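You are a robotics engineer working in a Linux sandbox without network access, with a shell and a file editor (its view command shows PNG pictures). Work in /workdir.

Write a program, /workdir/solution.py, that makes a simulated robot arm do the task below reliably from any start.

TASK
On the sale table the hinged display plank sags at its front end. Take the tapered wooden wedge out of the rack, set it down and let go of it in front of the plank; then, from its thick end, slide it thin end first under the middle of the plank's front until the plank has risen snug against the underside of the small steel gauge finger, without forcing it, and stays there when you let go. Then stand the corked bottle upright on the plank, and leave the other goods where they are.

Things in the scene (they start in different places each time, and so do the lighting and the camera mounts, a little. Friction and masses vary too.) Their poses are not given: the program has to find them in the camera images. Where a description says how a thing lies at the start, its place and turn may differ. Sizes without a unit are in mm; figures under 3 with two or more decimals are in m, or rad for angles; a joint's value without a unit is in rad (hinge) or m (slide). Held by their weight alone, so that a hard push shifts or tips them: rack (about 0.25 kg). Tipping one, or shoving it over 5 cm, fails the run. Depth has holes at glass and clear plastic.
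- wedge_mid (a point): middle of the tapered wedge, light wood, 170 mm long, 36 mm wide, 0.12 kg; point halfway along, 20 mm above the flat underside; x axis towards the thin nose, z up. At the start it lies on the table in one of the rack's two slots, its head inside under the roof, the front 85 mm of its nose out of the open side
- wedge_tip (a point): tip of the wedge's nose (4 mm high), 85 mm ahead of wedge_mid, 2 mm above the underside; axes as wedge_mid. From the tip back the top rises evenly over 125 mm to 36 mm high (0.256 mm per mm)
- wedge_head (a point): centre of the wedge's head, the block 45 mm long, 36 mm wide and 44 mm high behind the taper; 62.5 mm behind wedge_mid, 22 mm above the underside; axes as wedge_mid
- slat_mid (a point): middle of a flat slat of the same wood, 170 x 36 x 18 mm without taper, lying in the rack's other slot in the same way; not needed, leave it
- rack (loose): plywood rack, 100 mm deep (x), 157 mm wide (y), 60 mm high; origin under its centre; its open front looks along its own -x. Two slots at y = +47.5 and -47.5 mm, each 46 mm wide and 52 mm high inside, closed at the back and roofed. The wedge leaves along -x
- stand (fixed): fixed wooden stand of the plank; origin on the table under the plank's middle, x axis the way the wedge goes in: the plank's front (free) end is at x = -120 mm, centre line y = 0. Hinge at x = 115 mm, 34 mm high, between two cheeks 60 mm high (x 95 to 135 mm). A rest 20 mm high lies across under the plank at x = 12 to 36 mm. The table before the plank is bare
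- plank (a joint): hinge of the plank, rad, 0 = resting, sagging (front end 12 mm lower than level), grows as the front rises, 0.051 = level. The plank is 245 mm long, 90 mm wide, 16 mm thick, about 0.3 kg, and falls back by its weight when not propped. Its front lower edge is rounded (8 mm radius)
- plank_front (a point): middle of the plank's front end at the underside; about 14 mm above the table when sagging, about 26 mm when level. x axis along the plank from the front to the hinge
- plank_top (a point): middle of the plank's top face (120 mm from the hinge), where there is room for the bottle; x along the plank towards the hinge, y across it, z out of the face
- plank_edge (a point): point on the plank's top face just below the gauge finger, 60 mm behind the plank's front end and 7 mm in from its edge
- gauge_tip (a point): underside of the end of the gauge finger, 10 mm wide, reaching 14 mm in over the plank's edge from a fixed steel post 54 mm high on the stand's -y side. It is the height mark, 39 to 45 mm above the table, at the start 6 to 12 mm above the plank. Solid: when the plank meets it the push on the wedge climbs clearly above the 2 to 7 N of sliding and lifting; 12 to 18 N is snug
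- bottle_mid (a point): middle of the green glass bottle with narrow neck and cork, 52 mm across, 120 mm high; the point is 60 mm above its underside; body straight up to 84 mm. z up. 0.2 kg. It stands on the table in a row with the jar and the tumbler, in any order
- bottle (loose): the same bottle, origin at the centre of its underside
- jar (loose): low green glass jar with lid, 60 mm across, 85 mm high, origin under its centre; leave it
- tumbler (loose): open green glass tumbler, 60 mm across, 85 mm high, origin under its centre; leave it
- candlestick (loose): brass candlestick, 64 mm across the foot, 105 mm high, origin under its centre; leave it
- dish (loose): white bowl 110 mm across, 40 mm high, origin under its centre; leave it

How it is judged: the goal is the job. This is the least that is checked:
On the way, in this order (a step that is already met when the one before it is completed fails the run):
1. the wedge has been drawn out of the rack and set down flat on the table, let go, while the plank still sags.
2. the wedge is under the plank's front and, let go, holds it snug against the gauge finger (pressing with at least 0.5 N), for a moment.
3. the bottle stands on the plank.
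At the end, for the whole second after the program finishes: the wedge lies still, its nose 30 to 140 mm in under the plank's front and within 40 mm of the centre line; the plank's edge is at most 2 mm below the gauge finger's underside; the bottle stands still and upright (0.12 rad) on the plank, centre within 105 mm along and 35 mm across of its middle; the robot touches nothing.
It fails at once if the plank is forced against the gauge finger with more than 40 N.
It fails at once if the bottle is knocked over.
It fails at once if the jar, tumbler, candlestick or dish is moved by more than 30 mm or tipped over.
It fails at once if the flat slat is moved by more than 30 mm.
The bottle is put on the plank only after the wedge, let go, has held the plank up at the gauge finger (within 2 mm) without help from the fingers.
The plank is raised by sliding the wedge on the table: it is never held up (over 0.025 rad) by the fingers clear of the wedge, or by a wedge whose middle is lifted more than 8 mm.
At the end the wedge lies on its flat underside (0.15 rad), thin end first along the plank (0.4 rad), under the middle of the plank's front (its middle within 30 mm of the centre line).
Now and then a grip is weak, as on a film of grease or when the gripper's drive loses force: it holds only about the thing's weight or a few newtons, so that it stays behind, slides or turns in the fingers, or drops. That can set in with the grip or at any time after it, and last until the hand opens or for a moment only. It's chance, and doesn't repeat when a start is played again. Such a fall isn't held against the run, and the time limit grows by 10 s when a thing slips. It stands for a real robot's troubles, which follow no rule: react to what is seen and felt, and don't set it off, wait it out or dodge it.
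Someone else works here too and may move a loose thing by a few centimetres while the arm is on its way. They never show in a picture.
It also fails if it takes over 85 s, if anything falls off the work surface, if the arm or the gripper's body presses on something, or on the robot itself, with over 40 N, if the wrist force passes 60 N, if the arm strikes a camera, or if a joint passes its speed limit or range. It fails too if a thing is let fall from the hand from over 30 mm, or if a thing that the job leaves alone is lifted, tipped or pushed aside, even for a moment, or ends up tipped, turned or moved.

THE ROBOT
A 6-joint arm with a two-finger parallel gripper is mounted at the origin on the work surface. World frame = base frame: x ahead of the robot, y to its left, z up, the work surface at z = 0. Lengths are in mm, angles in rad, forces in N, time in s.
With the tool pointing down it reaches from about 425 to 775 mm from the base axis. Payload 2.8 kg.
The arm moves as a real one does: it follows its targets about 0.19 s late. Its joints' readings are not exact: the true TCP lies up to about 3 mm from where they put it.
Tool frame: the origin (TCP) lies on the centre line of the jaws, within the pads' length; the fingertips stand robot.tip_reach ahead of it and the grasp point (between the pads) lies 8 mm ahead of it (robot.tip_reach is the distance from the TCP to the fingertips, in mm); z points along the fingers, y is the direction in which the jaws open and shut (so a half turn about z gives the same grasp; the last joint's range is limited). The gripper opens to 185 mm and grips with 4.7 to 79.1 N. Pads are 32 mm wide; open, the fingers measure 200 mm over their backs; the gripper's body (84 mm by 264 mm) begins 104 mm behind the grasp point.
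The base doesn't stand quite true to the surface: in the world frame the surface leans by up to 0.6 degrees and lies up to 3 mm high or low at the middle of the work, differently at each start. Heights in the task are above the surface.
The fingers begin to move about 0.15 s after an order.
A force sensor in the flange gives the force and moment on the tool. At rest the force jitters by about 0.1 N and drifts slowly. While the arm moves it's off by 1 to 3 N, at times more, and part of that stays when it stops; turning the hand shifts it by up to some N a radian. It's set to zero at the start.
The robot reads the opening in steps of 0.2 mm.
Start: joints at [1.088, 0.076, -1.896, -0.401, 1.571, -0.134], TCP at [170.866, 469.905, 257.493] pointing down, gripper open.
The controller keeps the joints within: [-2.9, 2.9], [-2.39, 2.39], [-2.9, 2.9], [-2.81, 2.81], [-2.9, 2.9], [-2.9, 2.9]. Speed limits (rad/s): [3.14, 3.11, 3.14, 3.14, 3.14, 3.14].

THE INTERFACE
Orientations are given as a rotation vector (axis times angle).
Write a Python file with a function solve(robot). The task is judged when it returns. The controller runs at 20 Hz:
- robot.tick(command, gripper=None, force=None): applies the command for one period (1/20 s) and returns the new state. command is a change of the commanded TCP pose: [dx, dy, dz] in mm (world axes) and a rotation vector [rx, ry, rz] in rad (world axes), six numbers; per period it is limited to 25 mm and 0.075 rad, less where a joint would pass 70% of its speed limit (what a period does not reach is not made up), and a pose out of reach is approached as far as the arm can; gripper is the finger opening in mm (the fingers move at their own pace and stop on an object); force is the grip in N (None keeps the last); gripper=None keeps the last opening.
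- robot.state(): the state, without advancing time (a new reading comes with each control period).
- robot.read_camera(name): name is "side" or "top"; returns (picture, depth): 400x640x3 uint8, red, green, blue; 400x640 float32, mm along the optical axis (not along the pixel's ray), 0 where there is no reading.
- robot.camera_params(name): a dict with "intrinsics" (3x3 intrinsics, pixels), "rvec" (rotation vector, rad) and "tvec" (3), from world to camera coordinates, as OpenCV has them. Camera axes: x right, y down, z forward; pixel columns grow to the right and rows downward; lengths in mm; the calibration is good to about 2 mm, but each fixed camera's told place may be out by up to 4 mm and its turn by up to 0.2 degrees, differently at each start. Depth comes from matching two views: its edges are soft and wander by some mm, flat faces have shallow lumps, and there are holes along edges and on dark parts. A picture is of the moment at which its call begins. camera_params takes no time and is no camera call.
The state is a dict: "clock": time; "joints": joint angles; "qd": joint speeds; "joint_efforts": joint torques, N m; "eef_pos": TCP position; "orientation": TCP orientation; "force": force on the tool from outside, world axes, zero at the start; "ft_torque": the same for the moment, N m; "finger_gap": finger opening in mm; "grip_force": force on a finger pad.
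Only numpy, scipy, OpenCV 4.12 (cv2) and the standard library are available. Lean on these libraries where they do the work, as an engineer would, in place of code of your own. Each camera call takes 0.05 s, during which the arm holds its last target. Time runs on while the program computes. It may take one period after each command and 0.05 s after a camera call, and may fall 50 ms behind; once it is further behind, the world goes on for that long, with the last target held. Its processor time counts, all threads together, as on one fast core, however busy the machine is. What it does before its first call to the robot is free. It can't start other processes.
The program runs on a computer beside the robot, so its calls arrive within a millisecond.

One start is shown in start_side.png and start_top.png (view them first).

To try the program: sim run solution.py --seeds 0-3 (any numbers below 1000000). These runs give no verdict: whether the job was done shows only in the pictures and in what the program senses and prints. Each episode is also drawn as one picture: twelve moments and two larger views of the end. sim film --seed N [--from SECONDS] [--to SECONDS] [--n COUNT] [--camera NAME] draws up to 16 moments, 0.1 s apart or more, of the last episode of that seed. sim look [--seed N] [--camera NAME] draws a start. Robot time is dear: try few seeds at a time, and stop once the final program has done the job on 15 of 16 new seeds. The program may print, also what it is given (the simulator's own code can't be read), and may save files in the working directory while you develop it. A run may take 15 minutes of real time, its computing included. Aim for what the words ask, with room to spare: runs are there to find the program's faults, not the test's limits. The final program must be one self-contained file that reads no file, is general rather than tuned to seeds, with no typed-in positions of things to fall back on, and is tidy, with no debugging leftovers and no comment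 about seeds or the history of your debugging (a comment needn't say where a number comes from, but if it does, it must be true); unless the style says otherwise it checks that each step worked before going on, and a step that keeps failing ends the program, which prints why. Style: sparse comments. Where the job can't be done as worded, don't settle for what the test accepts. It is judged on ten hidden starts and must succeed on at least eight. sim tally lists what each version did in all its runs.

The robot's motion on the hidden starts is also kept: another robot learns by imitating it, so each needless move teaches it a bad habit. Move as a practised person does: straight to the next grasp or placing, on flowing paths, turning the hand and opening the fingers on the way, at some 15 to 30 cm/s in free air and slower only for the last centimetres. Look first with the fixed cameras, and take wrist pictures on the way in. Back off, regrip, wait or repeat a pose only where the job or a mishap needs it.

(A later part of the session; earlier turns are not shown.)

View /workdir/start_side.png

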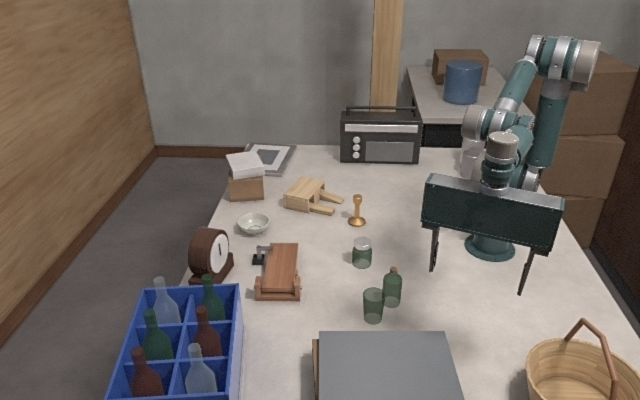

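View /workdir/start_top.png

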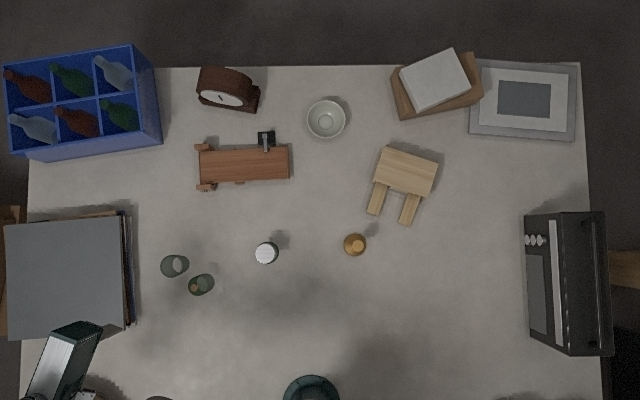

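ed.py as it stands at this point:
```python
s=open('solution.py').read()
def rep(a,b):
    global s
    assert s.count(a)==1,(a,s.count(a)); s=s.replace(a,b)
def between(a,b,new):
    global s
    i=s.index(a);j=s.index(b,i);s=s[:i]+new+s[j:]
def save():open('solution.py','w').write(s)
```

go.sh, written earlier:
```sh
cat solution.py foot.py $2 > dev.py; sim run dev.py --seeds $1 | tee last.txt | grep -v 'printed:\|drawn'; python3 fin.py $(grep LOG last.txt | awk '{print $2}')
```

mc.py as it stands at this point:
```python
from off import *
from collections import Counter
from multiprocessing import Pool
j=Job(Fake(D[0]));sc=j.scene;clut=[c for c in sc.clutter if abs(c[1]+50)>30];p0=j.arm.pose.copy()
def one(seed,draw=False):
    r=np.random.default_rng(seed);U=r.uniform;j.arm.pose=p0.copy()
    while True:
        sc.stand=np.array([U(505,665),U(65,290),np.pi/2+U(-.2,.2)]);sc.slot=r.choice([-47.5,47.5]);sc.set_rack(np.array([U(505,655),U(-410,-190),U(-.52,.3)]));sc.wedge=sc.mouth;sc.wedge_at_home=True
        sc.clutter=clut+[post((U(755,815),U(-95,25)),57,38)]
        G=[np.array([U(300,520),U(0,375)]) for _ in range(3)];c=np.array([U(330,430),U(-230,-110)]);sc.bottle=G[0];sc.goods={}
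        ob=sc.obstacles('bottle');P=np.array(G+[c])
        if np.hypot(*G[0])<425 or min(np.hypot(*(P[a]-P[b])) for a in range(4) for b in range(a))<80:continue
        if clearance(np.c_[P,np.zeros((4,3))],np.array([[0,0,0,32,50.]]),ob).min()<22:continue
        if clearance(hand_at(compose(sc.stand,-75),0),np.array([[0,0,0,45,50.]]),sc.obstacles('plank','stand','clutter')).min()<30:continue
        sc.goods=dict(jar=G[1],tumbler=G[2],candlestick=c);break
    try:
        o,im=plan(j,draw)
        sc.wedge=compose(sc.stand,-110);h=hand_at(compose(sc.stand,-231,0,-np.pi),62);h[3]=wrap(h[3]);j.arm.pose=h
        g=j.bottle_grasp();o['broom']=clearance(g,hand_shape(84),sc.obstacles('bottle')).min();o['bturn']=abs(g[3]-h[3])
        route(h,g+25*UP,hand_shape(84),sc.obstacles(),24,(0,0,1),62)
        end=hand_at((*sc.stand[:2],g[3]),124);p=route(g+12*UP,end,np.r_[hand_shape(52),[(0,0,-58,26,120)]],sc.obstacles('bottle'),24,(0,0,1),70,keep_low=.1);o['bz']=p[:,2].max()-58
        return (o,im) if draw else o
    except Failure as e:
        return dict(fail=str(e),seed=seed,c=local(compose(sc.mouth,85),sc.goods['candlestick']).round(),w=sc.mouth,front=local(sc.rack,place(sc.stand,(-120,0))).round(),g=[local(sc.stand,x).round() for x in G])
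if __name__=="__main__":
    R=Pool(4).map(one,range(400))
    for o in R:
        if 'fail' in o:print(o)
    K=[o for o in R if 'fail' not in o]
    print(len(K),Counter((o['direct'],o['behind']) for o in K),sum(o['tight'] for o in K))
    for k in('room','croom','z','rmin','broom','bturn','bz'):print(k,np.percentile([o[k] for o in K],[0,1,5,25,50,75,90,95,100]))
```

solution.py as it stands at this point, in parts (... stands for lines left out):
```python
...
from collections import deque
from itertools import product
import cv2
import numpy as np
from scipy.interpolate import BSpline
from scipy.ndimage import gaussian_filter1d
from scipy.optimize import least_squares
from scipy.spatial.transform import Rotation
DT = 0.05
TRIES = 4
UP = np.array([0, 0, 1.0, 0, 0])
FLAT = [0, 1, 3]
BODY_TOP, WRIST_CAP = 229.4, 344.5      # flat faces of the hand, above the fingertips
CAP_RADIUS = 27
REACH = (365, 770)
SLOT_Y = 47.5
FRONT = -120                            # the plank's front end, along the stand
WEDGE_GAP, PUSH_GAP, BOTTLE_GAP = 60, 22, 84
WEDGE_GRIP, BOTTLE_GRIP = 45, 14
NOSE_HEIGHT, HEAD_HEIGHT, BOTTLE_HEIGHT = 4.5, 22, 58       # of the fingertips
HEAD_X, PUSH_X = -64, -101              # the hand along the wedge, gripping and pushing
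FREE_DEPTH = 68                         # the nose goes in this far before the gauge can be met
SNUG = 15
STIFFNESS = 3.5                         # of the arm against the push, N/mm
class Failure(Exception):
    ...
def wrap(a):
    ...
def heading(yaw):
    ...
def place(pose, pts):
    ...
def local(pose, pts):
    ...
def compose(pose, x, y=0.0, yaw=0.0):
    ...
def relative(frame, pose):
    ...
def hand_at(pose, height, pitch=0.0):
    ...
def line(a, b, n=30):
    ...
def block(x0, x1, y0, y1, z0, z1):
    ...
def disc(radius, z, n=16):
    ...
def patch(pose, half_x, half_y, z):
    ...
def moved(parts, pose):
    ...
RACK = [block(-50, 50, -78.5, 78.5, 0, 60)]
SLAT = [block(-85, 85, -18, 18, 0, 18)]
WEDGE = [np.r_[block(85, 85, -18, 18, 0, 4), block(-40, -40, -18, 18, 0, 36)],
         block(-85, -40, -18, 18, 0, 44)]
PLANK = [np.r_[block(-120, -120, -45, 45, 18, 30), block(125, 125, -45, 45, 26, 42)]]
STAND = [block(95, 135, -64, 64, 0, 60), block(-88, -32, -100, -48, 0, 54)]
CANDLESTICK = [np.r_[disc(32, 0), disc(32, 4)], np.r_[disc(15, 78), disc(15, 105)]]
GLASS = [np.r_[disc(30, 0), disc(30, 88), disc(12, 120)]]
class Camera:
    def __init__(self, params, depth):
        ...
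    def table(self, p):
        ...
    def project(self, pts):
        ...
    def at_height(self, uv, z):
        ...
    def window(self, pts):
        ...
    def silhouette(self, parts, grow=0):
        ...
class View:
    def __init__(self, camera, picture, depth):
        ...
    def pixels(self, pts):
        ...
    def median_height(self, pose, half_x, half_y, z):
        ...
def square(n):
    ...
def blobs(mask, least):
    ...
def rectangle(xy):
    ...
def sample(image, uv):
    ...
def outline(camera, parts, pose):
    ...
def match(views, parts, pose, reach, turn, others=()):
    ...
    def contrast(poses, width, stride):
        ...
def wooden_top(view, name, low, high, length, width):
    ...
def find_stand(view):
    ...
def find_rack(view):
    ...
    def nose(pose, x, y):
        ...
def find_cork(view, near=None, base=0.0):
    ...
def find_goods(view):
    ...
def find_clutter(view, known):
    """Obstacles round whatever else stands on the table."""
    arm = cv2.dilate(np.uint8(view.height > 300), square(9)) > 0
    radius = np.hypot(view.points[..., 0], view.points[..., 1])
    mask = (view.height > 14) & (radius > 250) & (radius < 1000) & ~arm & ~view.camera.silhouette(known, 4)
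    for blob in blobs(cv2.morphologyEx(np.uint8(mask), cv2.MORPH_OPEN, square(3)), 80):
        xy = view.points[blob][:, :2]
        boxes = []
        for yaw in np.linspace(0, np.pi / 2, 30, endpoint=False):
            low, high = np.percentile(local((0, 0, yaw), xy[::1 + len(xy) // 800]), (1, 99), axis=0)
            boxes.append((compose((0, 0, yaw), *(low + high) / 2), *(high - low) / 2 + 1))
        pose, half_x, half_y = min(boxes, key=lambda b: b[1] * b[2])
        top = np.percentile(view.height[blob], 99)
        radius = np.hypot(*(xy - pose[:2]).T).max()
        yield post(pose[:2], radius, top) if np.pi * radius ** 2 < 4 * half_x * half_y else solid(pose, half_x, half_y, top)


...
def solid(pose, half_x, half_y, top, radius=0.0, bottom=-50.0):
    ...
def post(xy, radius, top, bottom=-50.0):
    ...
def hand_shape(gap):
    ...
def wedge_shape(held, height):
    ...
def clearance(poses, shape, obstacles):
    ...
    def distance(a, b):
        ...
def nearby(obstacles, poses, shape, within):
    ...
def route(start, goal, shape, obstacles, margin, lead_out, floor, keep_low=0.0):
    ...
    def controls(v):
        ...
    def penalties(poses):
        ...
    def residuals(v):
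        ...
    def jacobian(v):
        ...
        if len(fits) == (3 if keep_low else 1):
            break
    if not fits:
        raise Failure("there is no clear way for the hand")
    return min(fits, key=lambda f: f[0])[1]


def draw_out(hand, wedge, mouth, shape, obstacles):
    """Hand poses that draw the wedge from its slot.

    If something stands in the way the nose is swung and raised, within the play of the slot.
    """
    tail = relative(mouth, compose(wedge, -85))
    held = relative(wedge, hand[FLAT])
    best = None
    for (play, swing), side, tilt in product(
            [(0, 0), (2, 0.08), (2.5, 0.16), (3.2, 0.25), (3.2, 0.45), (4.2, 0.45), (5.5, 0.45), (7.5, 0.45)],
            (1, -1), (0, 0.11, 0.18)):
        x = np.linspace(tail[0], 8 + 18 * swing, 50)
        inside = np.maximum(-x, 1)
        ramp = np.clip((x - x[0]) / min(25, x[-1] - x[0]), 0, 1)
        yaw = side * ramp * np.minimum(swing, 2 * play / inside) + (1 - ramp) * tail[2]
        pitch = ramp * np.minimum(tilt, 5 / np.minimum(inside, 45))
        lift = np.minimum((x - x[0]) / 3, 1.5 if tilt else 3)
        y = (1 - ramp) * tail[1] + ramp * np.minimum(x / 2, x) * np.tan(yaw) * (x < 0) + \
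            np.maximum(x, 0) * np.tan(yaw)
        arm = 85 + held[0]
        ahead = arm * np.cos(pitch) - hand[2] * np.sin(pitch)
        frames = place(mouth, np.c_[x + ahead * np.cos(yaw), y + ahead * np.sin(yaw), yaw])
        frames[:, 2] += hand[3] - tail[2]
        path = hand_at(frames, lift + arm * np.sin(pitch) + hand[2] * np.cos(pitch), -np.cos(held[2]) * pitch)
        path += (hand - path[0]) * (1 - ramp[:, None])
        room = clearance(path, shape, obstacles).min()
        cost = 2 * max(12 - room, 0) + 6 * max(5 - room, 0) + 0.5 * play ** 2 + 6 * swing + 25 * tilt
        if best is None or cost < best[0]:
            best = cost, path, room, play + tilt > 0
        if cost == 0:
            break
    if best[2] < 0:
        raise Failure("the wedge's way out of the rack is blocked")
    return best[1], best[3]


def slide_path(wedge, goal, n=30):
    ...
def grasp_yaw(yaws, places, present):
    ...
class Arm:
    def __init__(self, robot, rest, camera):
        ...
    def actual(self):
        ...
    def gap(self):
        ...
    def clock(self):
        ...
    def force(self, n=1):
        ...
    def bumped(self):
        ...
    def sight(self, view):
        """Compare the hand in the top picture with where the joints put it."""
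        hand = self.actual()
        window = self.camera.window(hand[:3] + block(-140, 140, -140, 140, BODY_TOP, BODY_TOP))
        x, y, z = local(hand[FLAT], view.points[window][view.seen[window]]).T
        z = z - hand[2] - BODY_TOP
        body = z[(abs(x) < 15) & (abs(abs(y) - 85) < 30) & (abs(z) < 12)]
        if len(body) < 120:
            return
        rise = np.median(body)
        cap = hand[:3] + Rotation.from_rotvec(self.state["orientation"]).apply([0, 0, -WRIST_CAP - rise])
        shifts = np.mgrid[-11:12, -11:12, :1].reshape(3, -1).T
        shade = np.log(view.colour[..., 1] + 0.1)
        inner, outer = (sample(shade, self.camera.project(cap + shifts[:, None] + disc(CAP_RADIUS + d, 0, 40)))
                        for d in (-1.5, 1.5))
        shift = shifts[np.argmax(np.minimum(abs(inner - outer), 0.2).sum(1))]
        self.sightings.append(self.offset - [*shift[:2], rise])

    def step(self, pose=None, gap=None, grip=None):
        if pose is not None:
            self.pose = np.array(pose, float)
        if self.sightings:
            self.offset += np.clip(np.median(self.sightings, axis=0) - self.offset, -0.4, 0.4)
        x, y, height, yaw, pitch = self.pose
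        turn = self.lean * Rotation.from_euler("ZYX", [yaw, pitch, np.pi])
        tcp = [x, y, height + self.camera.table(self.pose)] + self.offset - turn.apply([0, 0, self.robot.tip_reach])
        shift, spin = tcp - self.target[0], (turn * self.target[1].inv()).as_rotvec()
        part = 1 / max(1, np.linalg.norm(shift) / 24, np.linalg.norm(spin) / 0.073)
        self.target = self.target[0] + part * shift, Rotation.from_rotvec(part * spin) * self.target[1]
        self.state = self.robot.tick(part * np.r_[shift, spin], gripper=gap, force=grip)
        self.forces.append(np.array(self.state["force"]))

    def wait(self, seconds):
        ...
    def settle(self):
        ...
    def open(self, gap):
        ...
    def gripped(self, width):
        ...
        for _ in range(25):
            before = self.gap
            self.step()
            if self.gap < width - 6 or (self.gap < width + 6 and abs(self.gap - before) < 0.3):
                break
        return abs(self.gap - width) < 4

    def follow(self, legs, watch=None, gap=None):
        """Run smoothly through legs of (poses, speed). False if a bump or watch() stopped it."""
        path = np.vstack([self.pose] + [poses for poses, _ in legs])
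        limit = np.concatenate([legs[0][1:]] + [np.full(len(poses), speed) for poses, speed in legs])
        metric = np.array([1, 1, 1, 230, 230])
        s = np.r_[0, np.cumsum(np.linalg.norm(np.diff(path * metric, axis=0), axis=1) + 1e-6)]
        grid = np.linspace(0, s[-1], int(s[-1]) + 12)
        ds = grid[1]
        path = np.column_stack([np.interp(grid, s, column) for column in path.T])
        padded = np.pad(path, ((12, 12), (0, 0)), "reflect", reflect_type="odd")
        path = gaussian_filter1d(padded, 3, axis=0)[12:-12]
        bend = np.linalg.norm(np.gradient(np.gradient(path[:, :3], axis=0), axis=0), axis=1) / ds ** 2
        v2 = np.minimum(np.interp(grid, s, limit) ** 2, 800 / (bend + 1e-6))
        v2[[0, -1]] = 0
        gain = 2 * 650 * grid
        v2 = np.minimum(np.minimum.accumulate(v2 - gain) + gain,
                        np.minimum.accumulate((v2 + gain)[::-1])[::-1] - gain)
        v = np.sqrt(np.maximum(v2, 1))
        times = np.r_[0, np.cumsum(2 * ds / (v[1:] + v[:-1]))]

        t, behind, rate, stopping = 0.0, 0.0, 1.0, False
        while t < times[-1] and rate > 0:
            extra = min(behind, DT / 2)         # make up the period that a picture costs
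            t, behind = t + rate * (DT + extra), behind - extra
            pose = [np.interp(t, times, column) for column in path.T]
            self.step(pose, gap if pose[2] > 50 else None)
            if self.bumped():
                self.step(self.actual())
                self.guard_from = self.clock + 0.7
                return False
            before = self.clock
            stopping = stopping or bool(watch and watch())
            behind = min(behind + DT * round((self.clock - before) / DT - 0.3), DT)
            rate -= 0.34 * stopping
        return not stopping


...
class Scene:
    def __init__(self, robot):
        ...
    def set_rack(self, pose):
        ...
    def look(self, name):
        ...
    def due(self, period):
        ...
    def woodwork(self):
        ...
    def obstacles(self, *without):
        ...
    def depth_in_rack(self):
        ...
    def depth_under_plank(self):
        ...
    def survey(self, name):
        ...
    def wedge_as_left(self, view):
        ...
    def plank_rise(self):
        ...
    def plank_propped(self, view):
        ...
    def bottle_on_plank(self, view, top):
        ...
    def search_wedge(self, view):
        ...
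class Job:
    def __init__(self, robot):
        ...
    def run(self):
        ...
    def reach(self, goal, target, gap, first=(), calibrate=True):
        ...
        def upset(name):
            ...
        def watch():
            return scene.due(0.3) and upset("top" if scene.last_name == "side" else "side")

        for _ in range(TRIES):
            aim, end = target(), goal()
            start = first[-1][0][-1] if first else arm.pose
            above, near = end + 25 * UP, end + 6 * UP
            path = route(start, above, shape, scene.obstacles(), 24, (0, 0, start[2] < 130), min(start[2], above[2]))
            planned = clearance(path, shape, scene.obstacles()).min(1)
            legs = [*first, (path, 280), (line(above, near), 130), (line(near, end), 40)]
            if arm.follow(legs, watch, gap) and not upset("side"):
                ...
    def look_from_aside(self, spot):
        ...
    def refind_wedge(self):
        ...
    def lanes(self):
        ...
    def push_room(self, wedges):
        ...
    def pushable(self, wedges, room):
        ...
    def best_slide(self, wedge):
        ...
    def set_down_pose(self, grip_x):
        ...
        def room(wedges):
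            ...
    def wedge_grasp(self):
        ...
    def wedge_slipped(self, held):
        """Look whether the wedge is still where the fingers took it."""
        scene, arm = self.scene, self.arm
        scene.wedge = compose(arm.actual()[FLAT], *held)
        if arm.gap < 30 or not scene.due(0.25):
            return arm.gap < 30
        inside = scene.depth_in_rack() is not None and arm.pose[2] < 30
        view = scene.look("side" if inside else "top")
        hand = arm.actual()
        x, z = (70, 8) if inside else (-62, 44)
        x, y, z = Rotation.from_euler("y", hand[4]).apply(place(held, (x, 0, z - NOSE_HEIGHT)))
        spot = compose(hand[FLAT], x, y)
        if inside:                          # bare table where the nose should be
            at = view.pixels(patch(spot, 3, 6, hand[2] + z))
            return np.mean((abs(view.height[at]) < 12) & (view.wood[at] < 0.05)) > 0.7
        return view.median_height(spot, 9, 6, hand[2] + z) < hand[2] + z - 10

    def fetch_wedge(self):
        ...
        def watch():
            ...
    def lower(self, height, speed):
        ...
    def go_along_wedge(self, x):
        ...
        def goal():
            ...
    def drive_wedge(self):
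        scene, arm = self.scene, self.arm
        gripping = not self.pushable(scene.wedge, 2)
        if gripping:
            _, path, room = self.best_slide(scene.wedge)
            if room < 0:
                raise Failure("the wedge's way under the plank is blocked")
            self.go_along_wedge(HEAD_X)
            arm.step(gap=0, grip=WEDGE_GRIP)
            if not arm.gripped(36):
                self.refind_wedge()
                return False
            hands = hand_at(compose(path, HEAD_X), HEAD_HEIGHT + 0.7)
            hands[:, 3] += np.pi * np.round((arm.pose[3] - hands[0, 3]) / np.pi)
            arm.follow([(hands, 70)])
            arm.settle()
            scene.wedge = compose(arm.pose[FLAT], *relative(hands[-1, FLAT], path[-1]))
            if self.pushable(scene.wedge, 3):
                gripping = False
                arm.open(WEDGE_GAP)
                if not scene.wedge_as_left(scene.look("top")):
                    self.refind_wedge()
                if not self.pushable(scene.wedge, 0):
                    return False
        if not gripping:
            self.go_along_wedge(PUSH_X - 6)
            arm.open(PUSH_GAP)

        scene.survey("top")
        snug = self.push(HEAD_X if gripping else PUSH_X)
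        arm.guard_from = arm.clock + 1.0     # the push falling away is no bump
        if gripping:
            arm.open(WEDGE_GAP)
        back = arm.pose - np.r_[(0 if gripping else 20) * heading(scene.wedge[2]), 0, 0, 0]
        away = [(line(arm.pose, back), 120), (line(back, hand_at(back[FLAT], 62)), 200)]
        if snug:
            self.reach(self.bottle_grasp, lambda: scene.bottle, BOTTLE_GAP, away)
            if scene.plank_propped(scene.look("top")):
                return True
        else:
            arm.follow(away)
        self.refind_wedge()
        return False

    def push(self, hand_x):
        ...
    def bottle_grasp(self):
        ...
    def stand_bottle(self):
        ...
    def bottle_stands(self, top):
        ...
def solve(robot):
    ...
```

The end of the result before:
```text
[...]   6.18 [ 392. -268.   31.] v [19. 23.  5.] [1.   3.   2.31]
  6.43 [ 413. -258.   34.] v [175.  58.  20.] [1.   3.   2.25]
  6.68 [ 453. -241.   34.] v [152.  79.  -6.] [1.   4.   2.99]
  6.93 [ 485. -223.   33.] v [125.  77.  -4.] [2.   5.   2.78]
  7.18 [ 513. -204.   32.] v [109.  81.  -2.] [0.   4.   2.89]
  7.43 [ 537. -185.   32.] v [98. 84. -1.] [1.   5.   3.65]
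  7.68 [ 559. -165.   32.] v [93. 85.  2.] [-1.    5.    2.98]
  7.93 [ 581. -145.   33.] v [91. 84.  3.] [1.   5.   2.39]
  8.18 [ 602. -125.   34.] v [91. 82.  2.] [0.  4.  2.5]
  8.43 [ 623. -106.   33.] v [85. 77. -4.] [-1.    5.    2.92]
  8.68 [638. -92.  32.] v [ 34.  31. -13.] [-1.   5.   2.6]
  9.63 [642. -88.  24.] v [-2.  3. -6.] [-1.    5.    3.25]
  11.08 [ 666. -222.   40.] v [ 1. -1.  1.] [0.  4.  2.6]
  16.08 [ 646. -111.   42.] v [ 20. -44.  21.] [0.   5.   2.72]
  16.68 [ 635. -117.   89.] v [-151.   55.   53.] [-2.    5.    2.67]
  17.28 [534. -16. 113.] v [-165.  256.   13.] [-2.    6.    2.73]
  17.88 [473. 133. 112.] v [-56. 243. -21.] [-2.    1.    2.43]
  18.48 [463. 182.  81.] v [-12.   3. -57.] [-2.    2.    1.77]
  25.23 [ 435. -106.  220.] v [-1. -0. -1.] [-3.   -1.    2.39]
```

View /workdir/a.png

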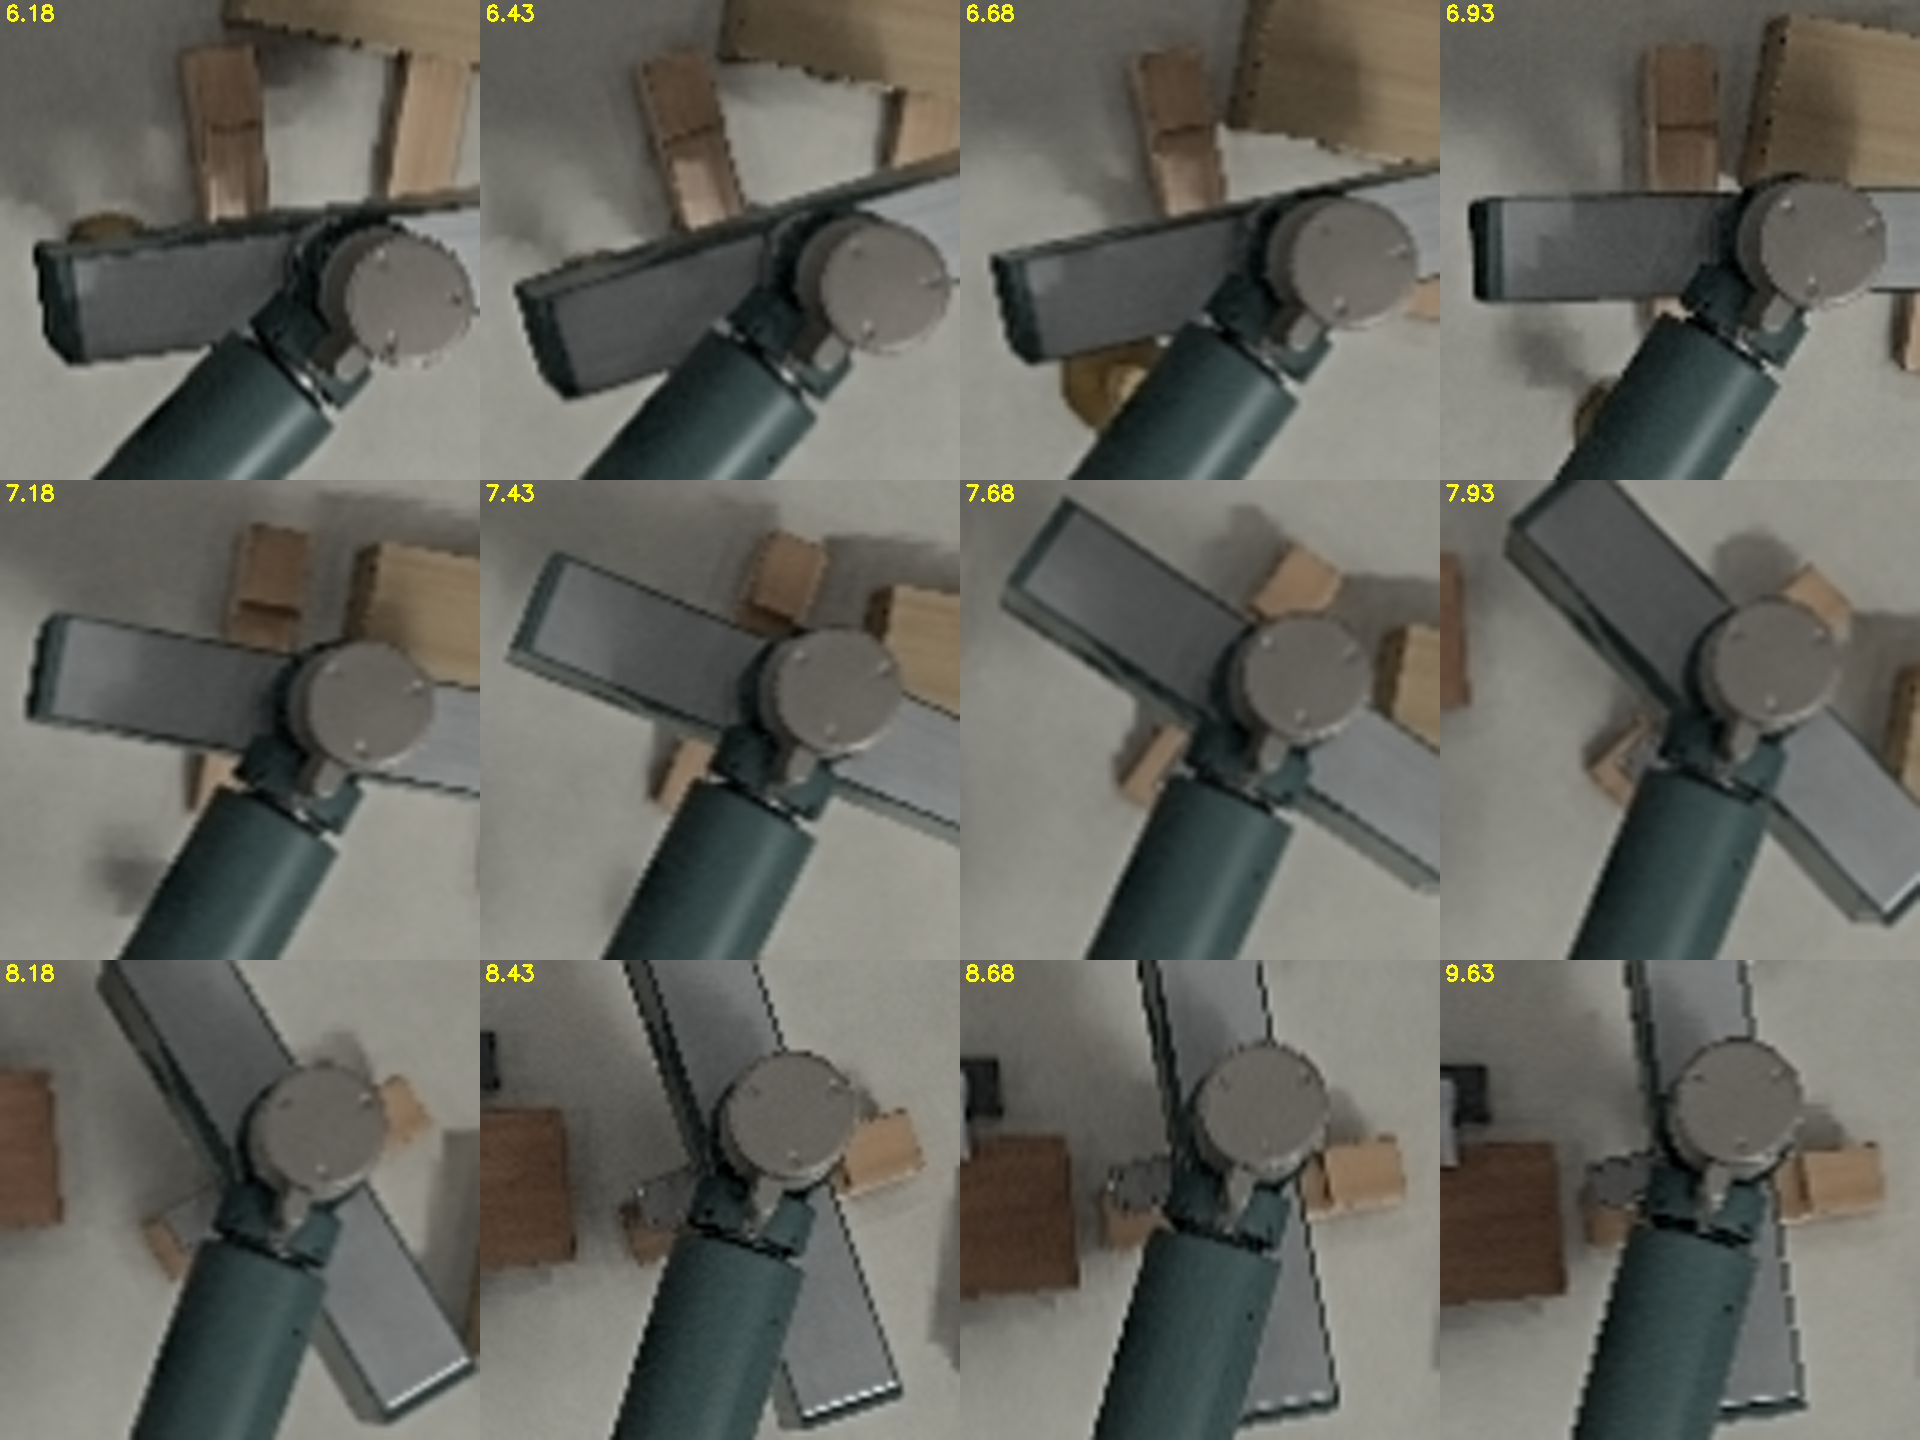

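```bash
cd /workdir; python3 - <<'E'
from ed import *
between('        shifts = np.mgrid[-11','    def step(self','''        cap[:2] += self.offset[:2]
        if np.any(abs(self.camera.project(cap) - (320, 200)) > (295, 175)):
            return
        shifts = np.mgrid[-11:12, -11:12, :1].reshape(3, -1).T
        shade = np.log(view.colour[..., 1] + 0.1)
        inner, outer = (sample(shade, self.camera.project(cap - shifts[:, None] + disc(CAP_RADIUS + d, 0, 40)))
                        for d in (-1.5, 1.5))
        shift = shifts[np.argmax(np.minimum(abs(inner - outer), 0.2).sum(1))]
        if abs(shift).max() < 11:
            self.sightings.append([*shift[:2], self.offset[2] - rise])

''')
rep('radius = np.hypot(*(xy - pose[:2]).T).max()','radius = np.percentile(np.hypot(*(xy - pose[:2]).T), 97) + 1')
rep('hand[2] + z - 10','hand[2] + z - 13')
between('    fits = []\n','def draw_out','''    wide = np.repeat(np.minimum(need - 2, 0.6 * need), 3, axis=0)[1:-1]
    good, narrow = [], []
    for i in [*order[:3], 1, *order[3:8]]:
        fit = least_squares(residuals, guesses[i], jacobian, (lower, np.inf), ftol=4e-3, max_nfev=25)
        path = dense @ controls(fit.x)
        room = clearance(path, shape, obstacles)
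        if np.all(room > np.minimum(wide, 4)):
            (good if np.all(room > wide) else narrow).append((fit.cost, path))
        if len(good) == (3 if keep_low else 1):
            break
    if not good + narrow:
        raise Failure("there is no clear way for the hand")
    return min(good or narrow, key=lambda f: f[0])[1]


''')
save()
E
python3 t10.py | grep -v 'rise\|on plank' | cut -c1-200
cat > t11.py <<'E'
from mc import *
for s in(116,126,367):
    o=one(s);print(s,o.get('fail'))
    tg=j.set_down_pose(24);print(relative(sc.stand,compose(tg,85)))
    shape=np.r_[hand_shape(36),wedge_shape((24,0,np.pi),4.5)];ob=np.array(sc.obstacles('wedge'))
    for z in(11,30,60,100):
        c=clearance(hand_at(compose(tg,24,0,-np.pi),z),shape,ob);print('   ',z,c.min(),ob[c.argmin()])
E
python3 t11.py
```

```text
545_249 [0.0, 0.0, 0.0, np.float64(57.62337247876939), 0.0, 0.0]
  off [-4.5  -0.5  -0.72] [[-5.0, 0.0, -1.0907302000468633], [-4.0, -1.0, -0.8547222055704253], [-5.0, -2.0, -0.5875202804573973], [-2.0, 0.0, -0.578596276078315]] 
  slip s0.0/0.3 s0.0/0.6 s0.0/0.5 s0.0/0.0 s0.0/0.5 s0.0/0.3 -1 -1 -3 1 -1 1 -1 -2
613_285 [0.0, 0.0, 0.0, np.float64(55.186599540406355), 0.0, 0.0, 0.0]
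  off [ 2.   -5.    0.09] [[2.0, -3.0, -1.0667032445784628], [1.0, -5.0, -0.16773362625184518], [2.0, -5.0, 0.34556355051039134], [4.0, -7.0, 0.6818106581899315]] 
  slip s0.0/0.0 s0.0/0.0 s0.0/0.0 s0.0/0.6 s0.0/0.7 s0.0/0.8 s0.0/0.3 s0.0/0.9 s0.0/0.3 s0.0/0.2 s0.0/0.0 1 -1 1 -1 -3
509_184 [0.0, 0.0, 0.0, np.float64(57.45131392611201), 0.0, 0.0, 0.0]
  off [-5.   -1.   -0.26] [[-4.0, 0.0, -0.21097192833374834], [-10.0, 6.0, -0.06647674119506064], [-5.0, -1.0, -0.5550596316890193], [-5.0, -6.0, -0.2571596129964746], [-5.0, -1.0, -0.3039011614590805
  slip s0.0/0.0 s0.0/0.0 s0.0/0.5 s0.0/0.5 s0.0/0.5 -4 -2 -1 -3 -2 30 304 0 -2 -2
569_237 [0.0, 0.0, 0.0, np.float64(58.260224156167006), 0.0, 0.0, 0.0, 0.0, 0.0]
  off [-1.    2.    1.14] [[-1.0, 1.0, 1.2818886825878337], [0.0, 2.0, 1.1963804612699391], [-2.0, 2.0, 1.1367363116196287], [-1.0, 4.0, 0.060752319942281474], [-1.0, 4.0, 0.6624417935612357]] 
  slip s0.0/0.3 s0.0/0.3 s0.0/0.3 s0.0/0.3 s0.0/0.0 -1 -3 -2 -8 300 -10
584_262 [0.0, 0.0, 0.0, np.float64(57.9223164546319), 0.0, 0.0, 0.0, 0.0]
  off [ 0.   -1.    3.52] [[-2.0, -1.0, 3.519573615776295], [-1.0, -1.0, 3.670736459147946], [0.0, 0.0, 3.359199154881111], [3.0, -2.0, 3.429323498366699], [1.0, 0.0, 4.402852348040398]] 
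  slip s0.0/0.7 s0.0/0.9 s0.0/0.7 s0.0/0.0 s0.0/0.7 -2 -1 -1 1 1 4 -2 -1 -1 -0 -2 1
594_124 [0.0, 0.0, 0.0, np.float64(58.26451186023445), 0.0, 0.0, 0.0, 0.0, 0.0]
  off [ 2.    1.   -1.19] [[0.0, 1.0, -0.9866674620314768], [0.0, 1.0, -1.0547823592388852], [2.0, 2.0, -1.1866240020233079], [2.0, 1.0, -1.690585434926021], [3.0, 1.0, -1.9508871883329277]] 
  slip s0.0/1.0 s0.0/1.0 s0.0/1.0 s0.0/1.0 s0.0/0.5 s0.0/0.0 s0.0/0.0 s0.0/0.1 s0.0/0.8 -1 -1 -2 -2 -1 -3 -2 -1 0 -2 -1
577_95 [0.0, 0.0, 0.0, np.float64(57.421564527708405), 0.0, 0.0, 0.0, 0.0]
  off [1.   4.   3.98] [[2.0, 1.0, 3.983468887910931], [0.0, 3.0, 4.015572340588847], [4.0, 5.0, 3.7540979207929865], [1.0, 4.0, 3.9342831892773233], [1.0, 4.0, 4.242044278783595]] 
  slip s0.0/0.4 s0.0/0.5 s0.0/0.6 s0.0/0.7 s0.0/1.0 s0.0/0.7 s0.0/0.7 s0.0/0.8 s0.0/0.9 s0.0/0.8 s0.0/0.0
618_99 [0.0, 0.0, 0.0, np.float64(57.76183118321009), 0.0, 0.0, 0.0]
  off [0.   2.   2.31] [[-2.0, -2.0, 1.71511290048403], [0.0, 2.0, 2.307390161390657], [-3.0, -2.0, 2.3332623417480107], [1.0, 3.0, 2.1424384469627284], [1.0, 4.0, 2.4100793861272933]] 
  slip s0.0/0.7 s0.0/0.7 s0.0/0.9 s0.0/0.0 s0.0/1.0 -4 -6 -6 -5 -6 -7 -6 -5 303 302 -6 -7
116 there is no clear way for the hand
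[-130.    0.    0.]
    11 9.999969482421875 [532.12 264.77   1.75 122.5   45.     0.   -50.    44.  ]
    30 9.999969482421875 [532.12 264.77   1.75 122.5   45.     0.   -50.    44.  ]
    60 15.239730834960938 [532.12 264.77   1.75 122.5   45.     0.   -50.    44.  ]
    100 24.471708297729492 [506.83   8.63   0.     0.     0.    31.   -50.    86.  ]
126 there is no clear way for the hand
[-129.93   -9.2     0.12]
    11 8.110870361328125 [506.42 279.36   1.4  122.5   45.     0.   -50.    44.  ]
    30 8.110870361328125 [506.42 279.36   1.4  122.5   45.     0.   -50.    44.  ]
    60 14.072534561157227 [506.42 279.36   1.4  122.5   45.     0.   -50.    44.  ]
    100 29.159984588623047 [405.74  67.17   0.     0.     0.    31.   -50.    86.  ]
367 there is no clear way for the hand
[-129.93   -9.2     0.12]
    11 8.110855102539062 [564.57 276.05   1.67 122.5   45.     0.   -50.    44.  ]
    30 8.110855102539062 [564.57 276.05   1.67 122.5   45.     0.   -50.    44.  ]
    60 14.072525978088379 [564.57 276.05   1.67 122.5   45.     0.   -50.    44.  ]
    100 31.194927215576172 [517.2   62.26   0.     0.     0.    31.   -50.    86.  ]
```

```bash
cd /workdir; cat > t12.py <<'E'
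import mc,off,solution as S,numpy as np
src=open('solution.py').read().replace("        if np.all(room > np.minimum(wide, 4)):","        k=np.unravel_index(np.argmin(room-wide),room.shape);print(i,round(fit.cost),fit.nfev,fit.status,k[0],room[k].round(1),obstacles[k[1]],path[k[0]],path[:,2].max().round()) if keep_low>.3 else 0\n        if np.all(room > np.minimum(wide, 4)):");g={};exec(src,g);off.route=g['route']
for s in(116,126,367):print(s);mc.one(s)
E
python3 t12.py
```

```text
116
61 3780 18 2 0 8.0 [ 581.15 -278.37   -0.27   50.     78.5     0.    -50.     60.  ] [ 433.22 -187.47    7.5    -0.27    0.  ] 14.0
1 14469 25 0 70 10.6 [506.83   8.63   0.     0.     0.    31.   -50.    86.  ] [574.5   -5.7  100.85  -1.04   0.  ] 107.0
87 3636 19 2 0 8.0 [ 581.15 -278.37   -0.27   50.     78.5     0.    -50.     60.  ] [ 433.22 -187.47    7.5    -0.27    0.  ] 14.0
126
34 8079 12 2 5 7.3 [ 523.46 -387.4     0.15   50.     78.5     0.    -50.     60.  ] [ 347.73 -337.09   11.01    0.35    0.  ] 27.0
61 7423 18 2 5 9.7 [ 523.46 -387.4     0.15   50.     78.5     0.    -50.     60.  ] [ 345.53 -343.49    9.4     0.37    0.  ] 15.0
87 7410 14 2 5 8.8 [ 523.46 -387.4     0.15   50.     78.5     0.    -50.     60.  ] [ 345.88 -340.07   11.15    0.36    0.  ] 34.0
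1 18407 25 2 38 10.3 [ 359.07 -216.15    0.      0.      0.     16.     70.    105.  ] [ 388.06 -189.46  118.78   -0.6     0.  ] 127.0
367
34 5526 14 2 5 9.8 [ 653.2  -270.01    0.18   50.     78.5     0.    -50.     60.  ] [ 475.33 -236.21   18.59    0.45    0.  ] 28.0
87 4326 21 2 0 8.0 [ 653.2  -270.01    0.18   50.     78.5     0.    -50.     60.  ] [ 480.39 -253.24    7.5     0.18    0.  ] 14.0
57 4392 14 2 0 8.0 [ 653.2  -270.01    0.18   50.     78.5     0.    -50.     60.  ] [ 480.39 -253.24    7.5     0.18    0.  ] 35.0
```

```bash
cd /workdir; python3 - <<'E'
from ed import *
rep('def follow(self, legs, watch=None, gap=None):','def follow(self, legs, watch=None, gap=None, open_above=-np.inf):')
rep('gap if pose[2] > 50 else None','gap if pose[2] > open_above else None')
rep('arm.follow(legs, watch, gap) and','arm.follow(legs, watch, gap, min(start[2], 100) - 10) and')
rep('''        away = [(line(arm.pose, back), 120), (line(back, hand_at(back[FLAT], 62)), 200)]
''','''        clear = max((hand_at(back[FLAT], z) for z in (62, 102)),
                    key=lambda p: min(clearance(p, hand_shape(BOTTLE_GAP), scene.obstacles()).min(), 12))
        away = [(line(arm.pose, back), 120), (line(back, clear), 200)]
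''')
save()
E
sed -i 's/h\[3\]=wrap(h\[3\]);/h[3]=wrap(h[3]);h[2]=62 if clearance(h,hand_shape(84),sc.obstacles()).min()>12 else 102;/' mc.py
sh go.sh 7,9,10,11,12,13
```

View /workdir/a.png

```text
seed 7: ran (24.22 s, 0.62 s of it while the program computed)
  peaks (forces smoothed over 0.04 s; joint_speed as a share of its limit): {'wrist_N': 13.75, 'joint_speed': 0.39}
    Stopped: the hand cannot get to its place
    LOG 577_95
    0.30 stand [577.95  95.21   1.46] rack [ 649.38 -245.71   -0.09] 47.5 bottle [458.74  10.5 ]
    0.30-4.25 reach -> None off [1.   2.   4.07]
    4.66-4.76 gripped -> True 36.12
    10.81-10.81 wedge_as_left -> True 
    0.30-10.81 fetch_wedge -> True wedge@stand [-219.37    0.      0.  ] depth -14.4
    12.26-15.86 push -> True wedge@stand [-122.15    0.      0.  ] depth 82.9
    18.36 side sees bottle [458.74  10.5 ] -> [496.62  25.94]
    18.81 side sees bottle [496.62  25.94] -> [457.87   8.08]
    21.06 side sees bottle [457.87   8.08] -> [493.75  30.42]
    22.73 side sees bottle [493.75  30.42] -> [457.26   7.46]
seed 9: ran (31.36 s, 0.51 s of it while the program computed)
  peaks (forces smoothed over 0.04 s; joint_speed as a share of its limit): {'wrist_N': 14.67, 'joint_speed': 0.38}; upsets: ['bottle was moved 22 mm at 21.8 s']
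    LOG 657_116
    0.26 stand [657.25 116.09   1.67] rack [ 533.3  -292.62   -0.52] -47.5 bottle [412.75 345.41]
    3.49 top sees rack [ 533.3  -292.62] -> [ 540.57 -291.37]
    0.26-4.94 reach -> None off [-5.  -2.   1.6]
    5.26-5.36 gripped -> True 35.776
    12.51-12.51 wedge_as_left -> True 
    0.26-12.51 fetch_wedge -> True wedge@stand [-215.9   -0.     0. ] depth -10.9
    13.96-19.56 push -> True wedge@stand [-98.96  -0.     0.  ] depth 106.0
    22.06 side sees bottle [412.66 345.49] -> [394.76 334.71]
    19.56-24.46 reach -> None off [-7.  -1.   2.1]
    24.51-24.51 plank_propped -> True 
    12.51-24.51 drive_wedge -> True wedge@stand [-98.96  -0.     0.  ] depth 106.0
    24.56-24.96 gripped -> True 51.772
    27.86-28.66 lower -> True [658.05 116.51 102.37  -1.4   -0.  ]
    24.51-30.01 stand_bottle -> True [657.03 116.41 177.7   -1.4   -0.  ]
    DONE
seed 10: ran (27.07 s, 0.28 s of it while the program computed)
  peaks (forces smoothed over 0.04 s; joint_speed as a share of its limit): {'wrist_N': 13.68, 'joint_speed': 0.37}
    LOG 655_67
    0.20 stand [655.2   67.28   1.42] rack [ 619.84 -299.23   -0.36] 47.5 bottle [363.68 221.71]
    0.20-4.25 reach -> None off [-1.    2.    0.19]
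    4.47-4.67 gripped -> True 36.12
    8.67-8.67 wedge_as_left -> True 
    0.20-8.67 fetch_wedge -> True wedge@stand [-215.16   43.64   -0.52] depth -21.4
    9.52-9.87 gripped -> True 35.948
    12.62-12.62 wedge_as_left -> True 
    13.62-17.37 push -> True wedge@stand [-105.66   -0.86   -0.06] depth 99.2
    17.37-20.42 reach -> None off [-1.    3.    0.42]
    20.47-20.47 plank_propped -> True 
    8.67-20.47 drive_wedge -> True wedge@stand [-105.66   -0.86   -0.06] depth 99.2
    20.52-20.92 gripped -> True 51.256
    23.82-24.42 lower -> True [655.98  67.67 102.64  -1.65  -0.  ]
    20.47-25.72 stand_bottle -> True [655.16  67.65 176.65  -1.65  -0.  ]
    DONE
seed 11: ran (27.23 s, 0.33 s of it while the program computed)
  peaks (forces smoothed over 0.04 s; joint_speed as a share of its limit): {'wrist_N': 13.42, 'joint_speed': 0.4}
    LOG 524_71
    0.20 stand [524.33  71.66   1.38] rack [ 572.28 -199.62    0.08] 47.5 bottle [303.8  370.49]
    0.20-3.85 reach -> None off [ 4.   -0.5  -4.57]
    4.08-4.23 gripped -> True 35.948
    9.83-9.83 wedge_as_left -> True 
    0.20-9.83 fetch_wedge -> True wedge@stand [-220.08   26.47   -0.13] depth -15.8
    10.68-11.03 gripped -> True 35.776
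    13.23-13.23 wedge_as_left -> True 
    14.23-16.48 push -> True wedge@stand [-120.91    8.11   -0.12] depth 83.5
    19.88 top sees bottle [303.77 370.67] -> [305.06 364.92]
    16.48-20.08 reach -> None off [ 2.    3.2  -4.46]
    20.13-20.13 plank_propped -> True 
    9.83-20.13 drive_wedge -> True wedge@stand [-120.91    8.11   -0.12] depth 83.5
    20.18-20.58 gripped -> True 51.772
    23.98-24.53 lower -> True [524.95  71.92 100.54  -1.42  -0.  ]
    20.13-25.83 stand_bottle -> True [524.08  71.9  174.63  -1.42  -0.  ]
    DONE
seed 12: ran (26.17 s, 0.42 s of it while the program computed)
  peaks (forces smoothed over 0.04 s; joint_speed as a share of its limit): {'wrist_N': 13.66, 'joint_speed': 0.36}
    LOG 558_80
    0.22 stand [558.34  80.19   1.44] rack [ 600.64 -363.51    0.25] -47.5 bottle [505.92 317.2 ]
    0.22-4.81 reach -> None off [-1.    0.    1.58]
    5.12-5.22 gripped -> True 35.776
    10.42-10.42 wedge_as_left -> True 
    0.22-10.42 fetch_wedge -> True wedge@stand [-217.13    0.      0.  ] depth -12.1
    11.87-16.72 push -> True wedge@stand [-106.81    0.      0.  ] depth 98.2
    19.52 top sees bottle [505.48 316.67] -> [503.79 310.85]
    16.72-19.87 reach -> None off [ 0.   -1.    1.81]
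    19.92-19.92 plank_propped -> True 
    10.42-19.92 drive_wedge -> True wedge@stand [-106.81    0.      0.  ] depth 98.2
    19.97-20.37 gripped -> True 51.428000000000004
    22.92-23.52 lower -> True [559.06  80.63 102.32  -1.74  -0.  ]
    19.92-24.87 stand_bottle -> True [557.95  80.6  176.74  -1.74  -0.  ]
    DONE
seed 13: ran (23.19 s, 0.29 s of it while the program computed)
  peaks (forces smoothed over 0.04 s; joint_speed as a share of its limit): {'wrist_N': 14.2, 'joint_speed': 0.38}; upsets: ['bottle was moved 32 mm at 1.4 s']
    LOG 576_234
    0.18 stand [576.66 234.1    1.47] rack [ 632.48 -197.38   -0.07] -47.5 bottle [428.45 162.99]
    1.68 top sees bottle [428.45 162.98] -> [411.04 136.24]
    2.28 top sees tumbler [349.98 345.61] -> [354.13 348.87]
    0.18-4.18 reach -> None off [-2.    0.   -3.21]
    4.49-4.59 gripped -> True 35.776
    8.84-8.84 wedge_as_left -> True 
    0.18-8.84 fetch_wedge -> True wedge@stand [-214.21   -0.      0.  ] depth -9.2
    10.29-14.69 push -> True wedge@stand [-109.17    0.      0.  ] depth 95.8
    14.69-17.04 reach -> None off [-3.   -1.   -3.26]
    17.09-17.09 plank_propped -> True 
    8.84-17.09 drive_wedge -> True wedge@stand [-109.17    0.      0.  ] depth 95.8
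    17.14-17.54 gripped -> True 51.428000000000004
    19.79-20.54 lower -> True [577.52 234.5  101.35  -1.68  -0.  ]
    17.09-21.89 stand_bottle -> True [576.28 234.51 176.38  -1.68  -0.  ]
    DONE
6 run
577_95 t=22.8 wedge [-125.88   -1.57   -0.  ] 30 plank front height [31.3 39.5]
657_116 t=24.5 wedge [-103.33   -1.4    -0.01] 22 plank front height [29.9 43.1]
655_67 t=20.4 wedge [-106.95    0.03   -0.06] 25 plank front height [30.9 42.2]
524_71 t=20.1 wedge [-124.22    6.4    -0.15] 32 plank front height [31.4 39.5]
558_80 t=19.9 wedge [-105.97    5.23    0.03] 25 plank front height [32.4 43.4]
576_234 t=17.0 wedge [-108.84   -4.72   -0.05] 26 plank front height [30.4 44.6]
```

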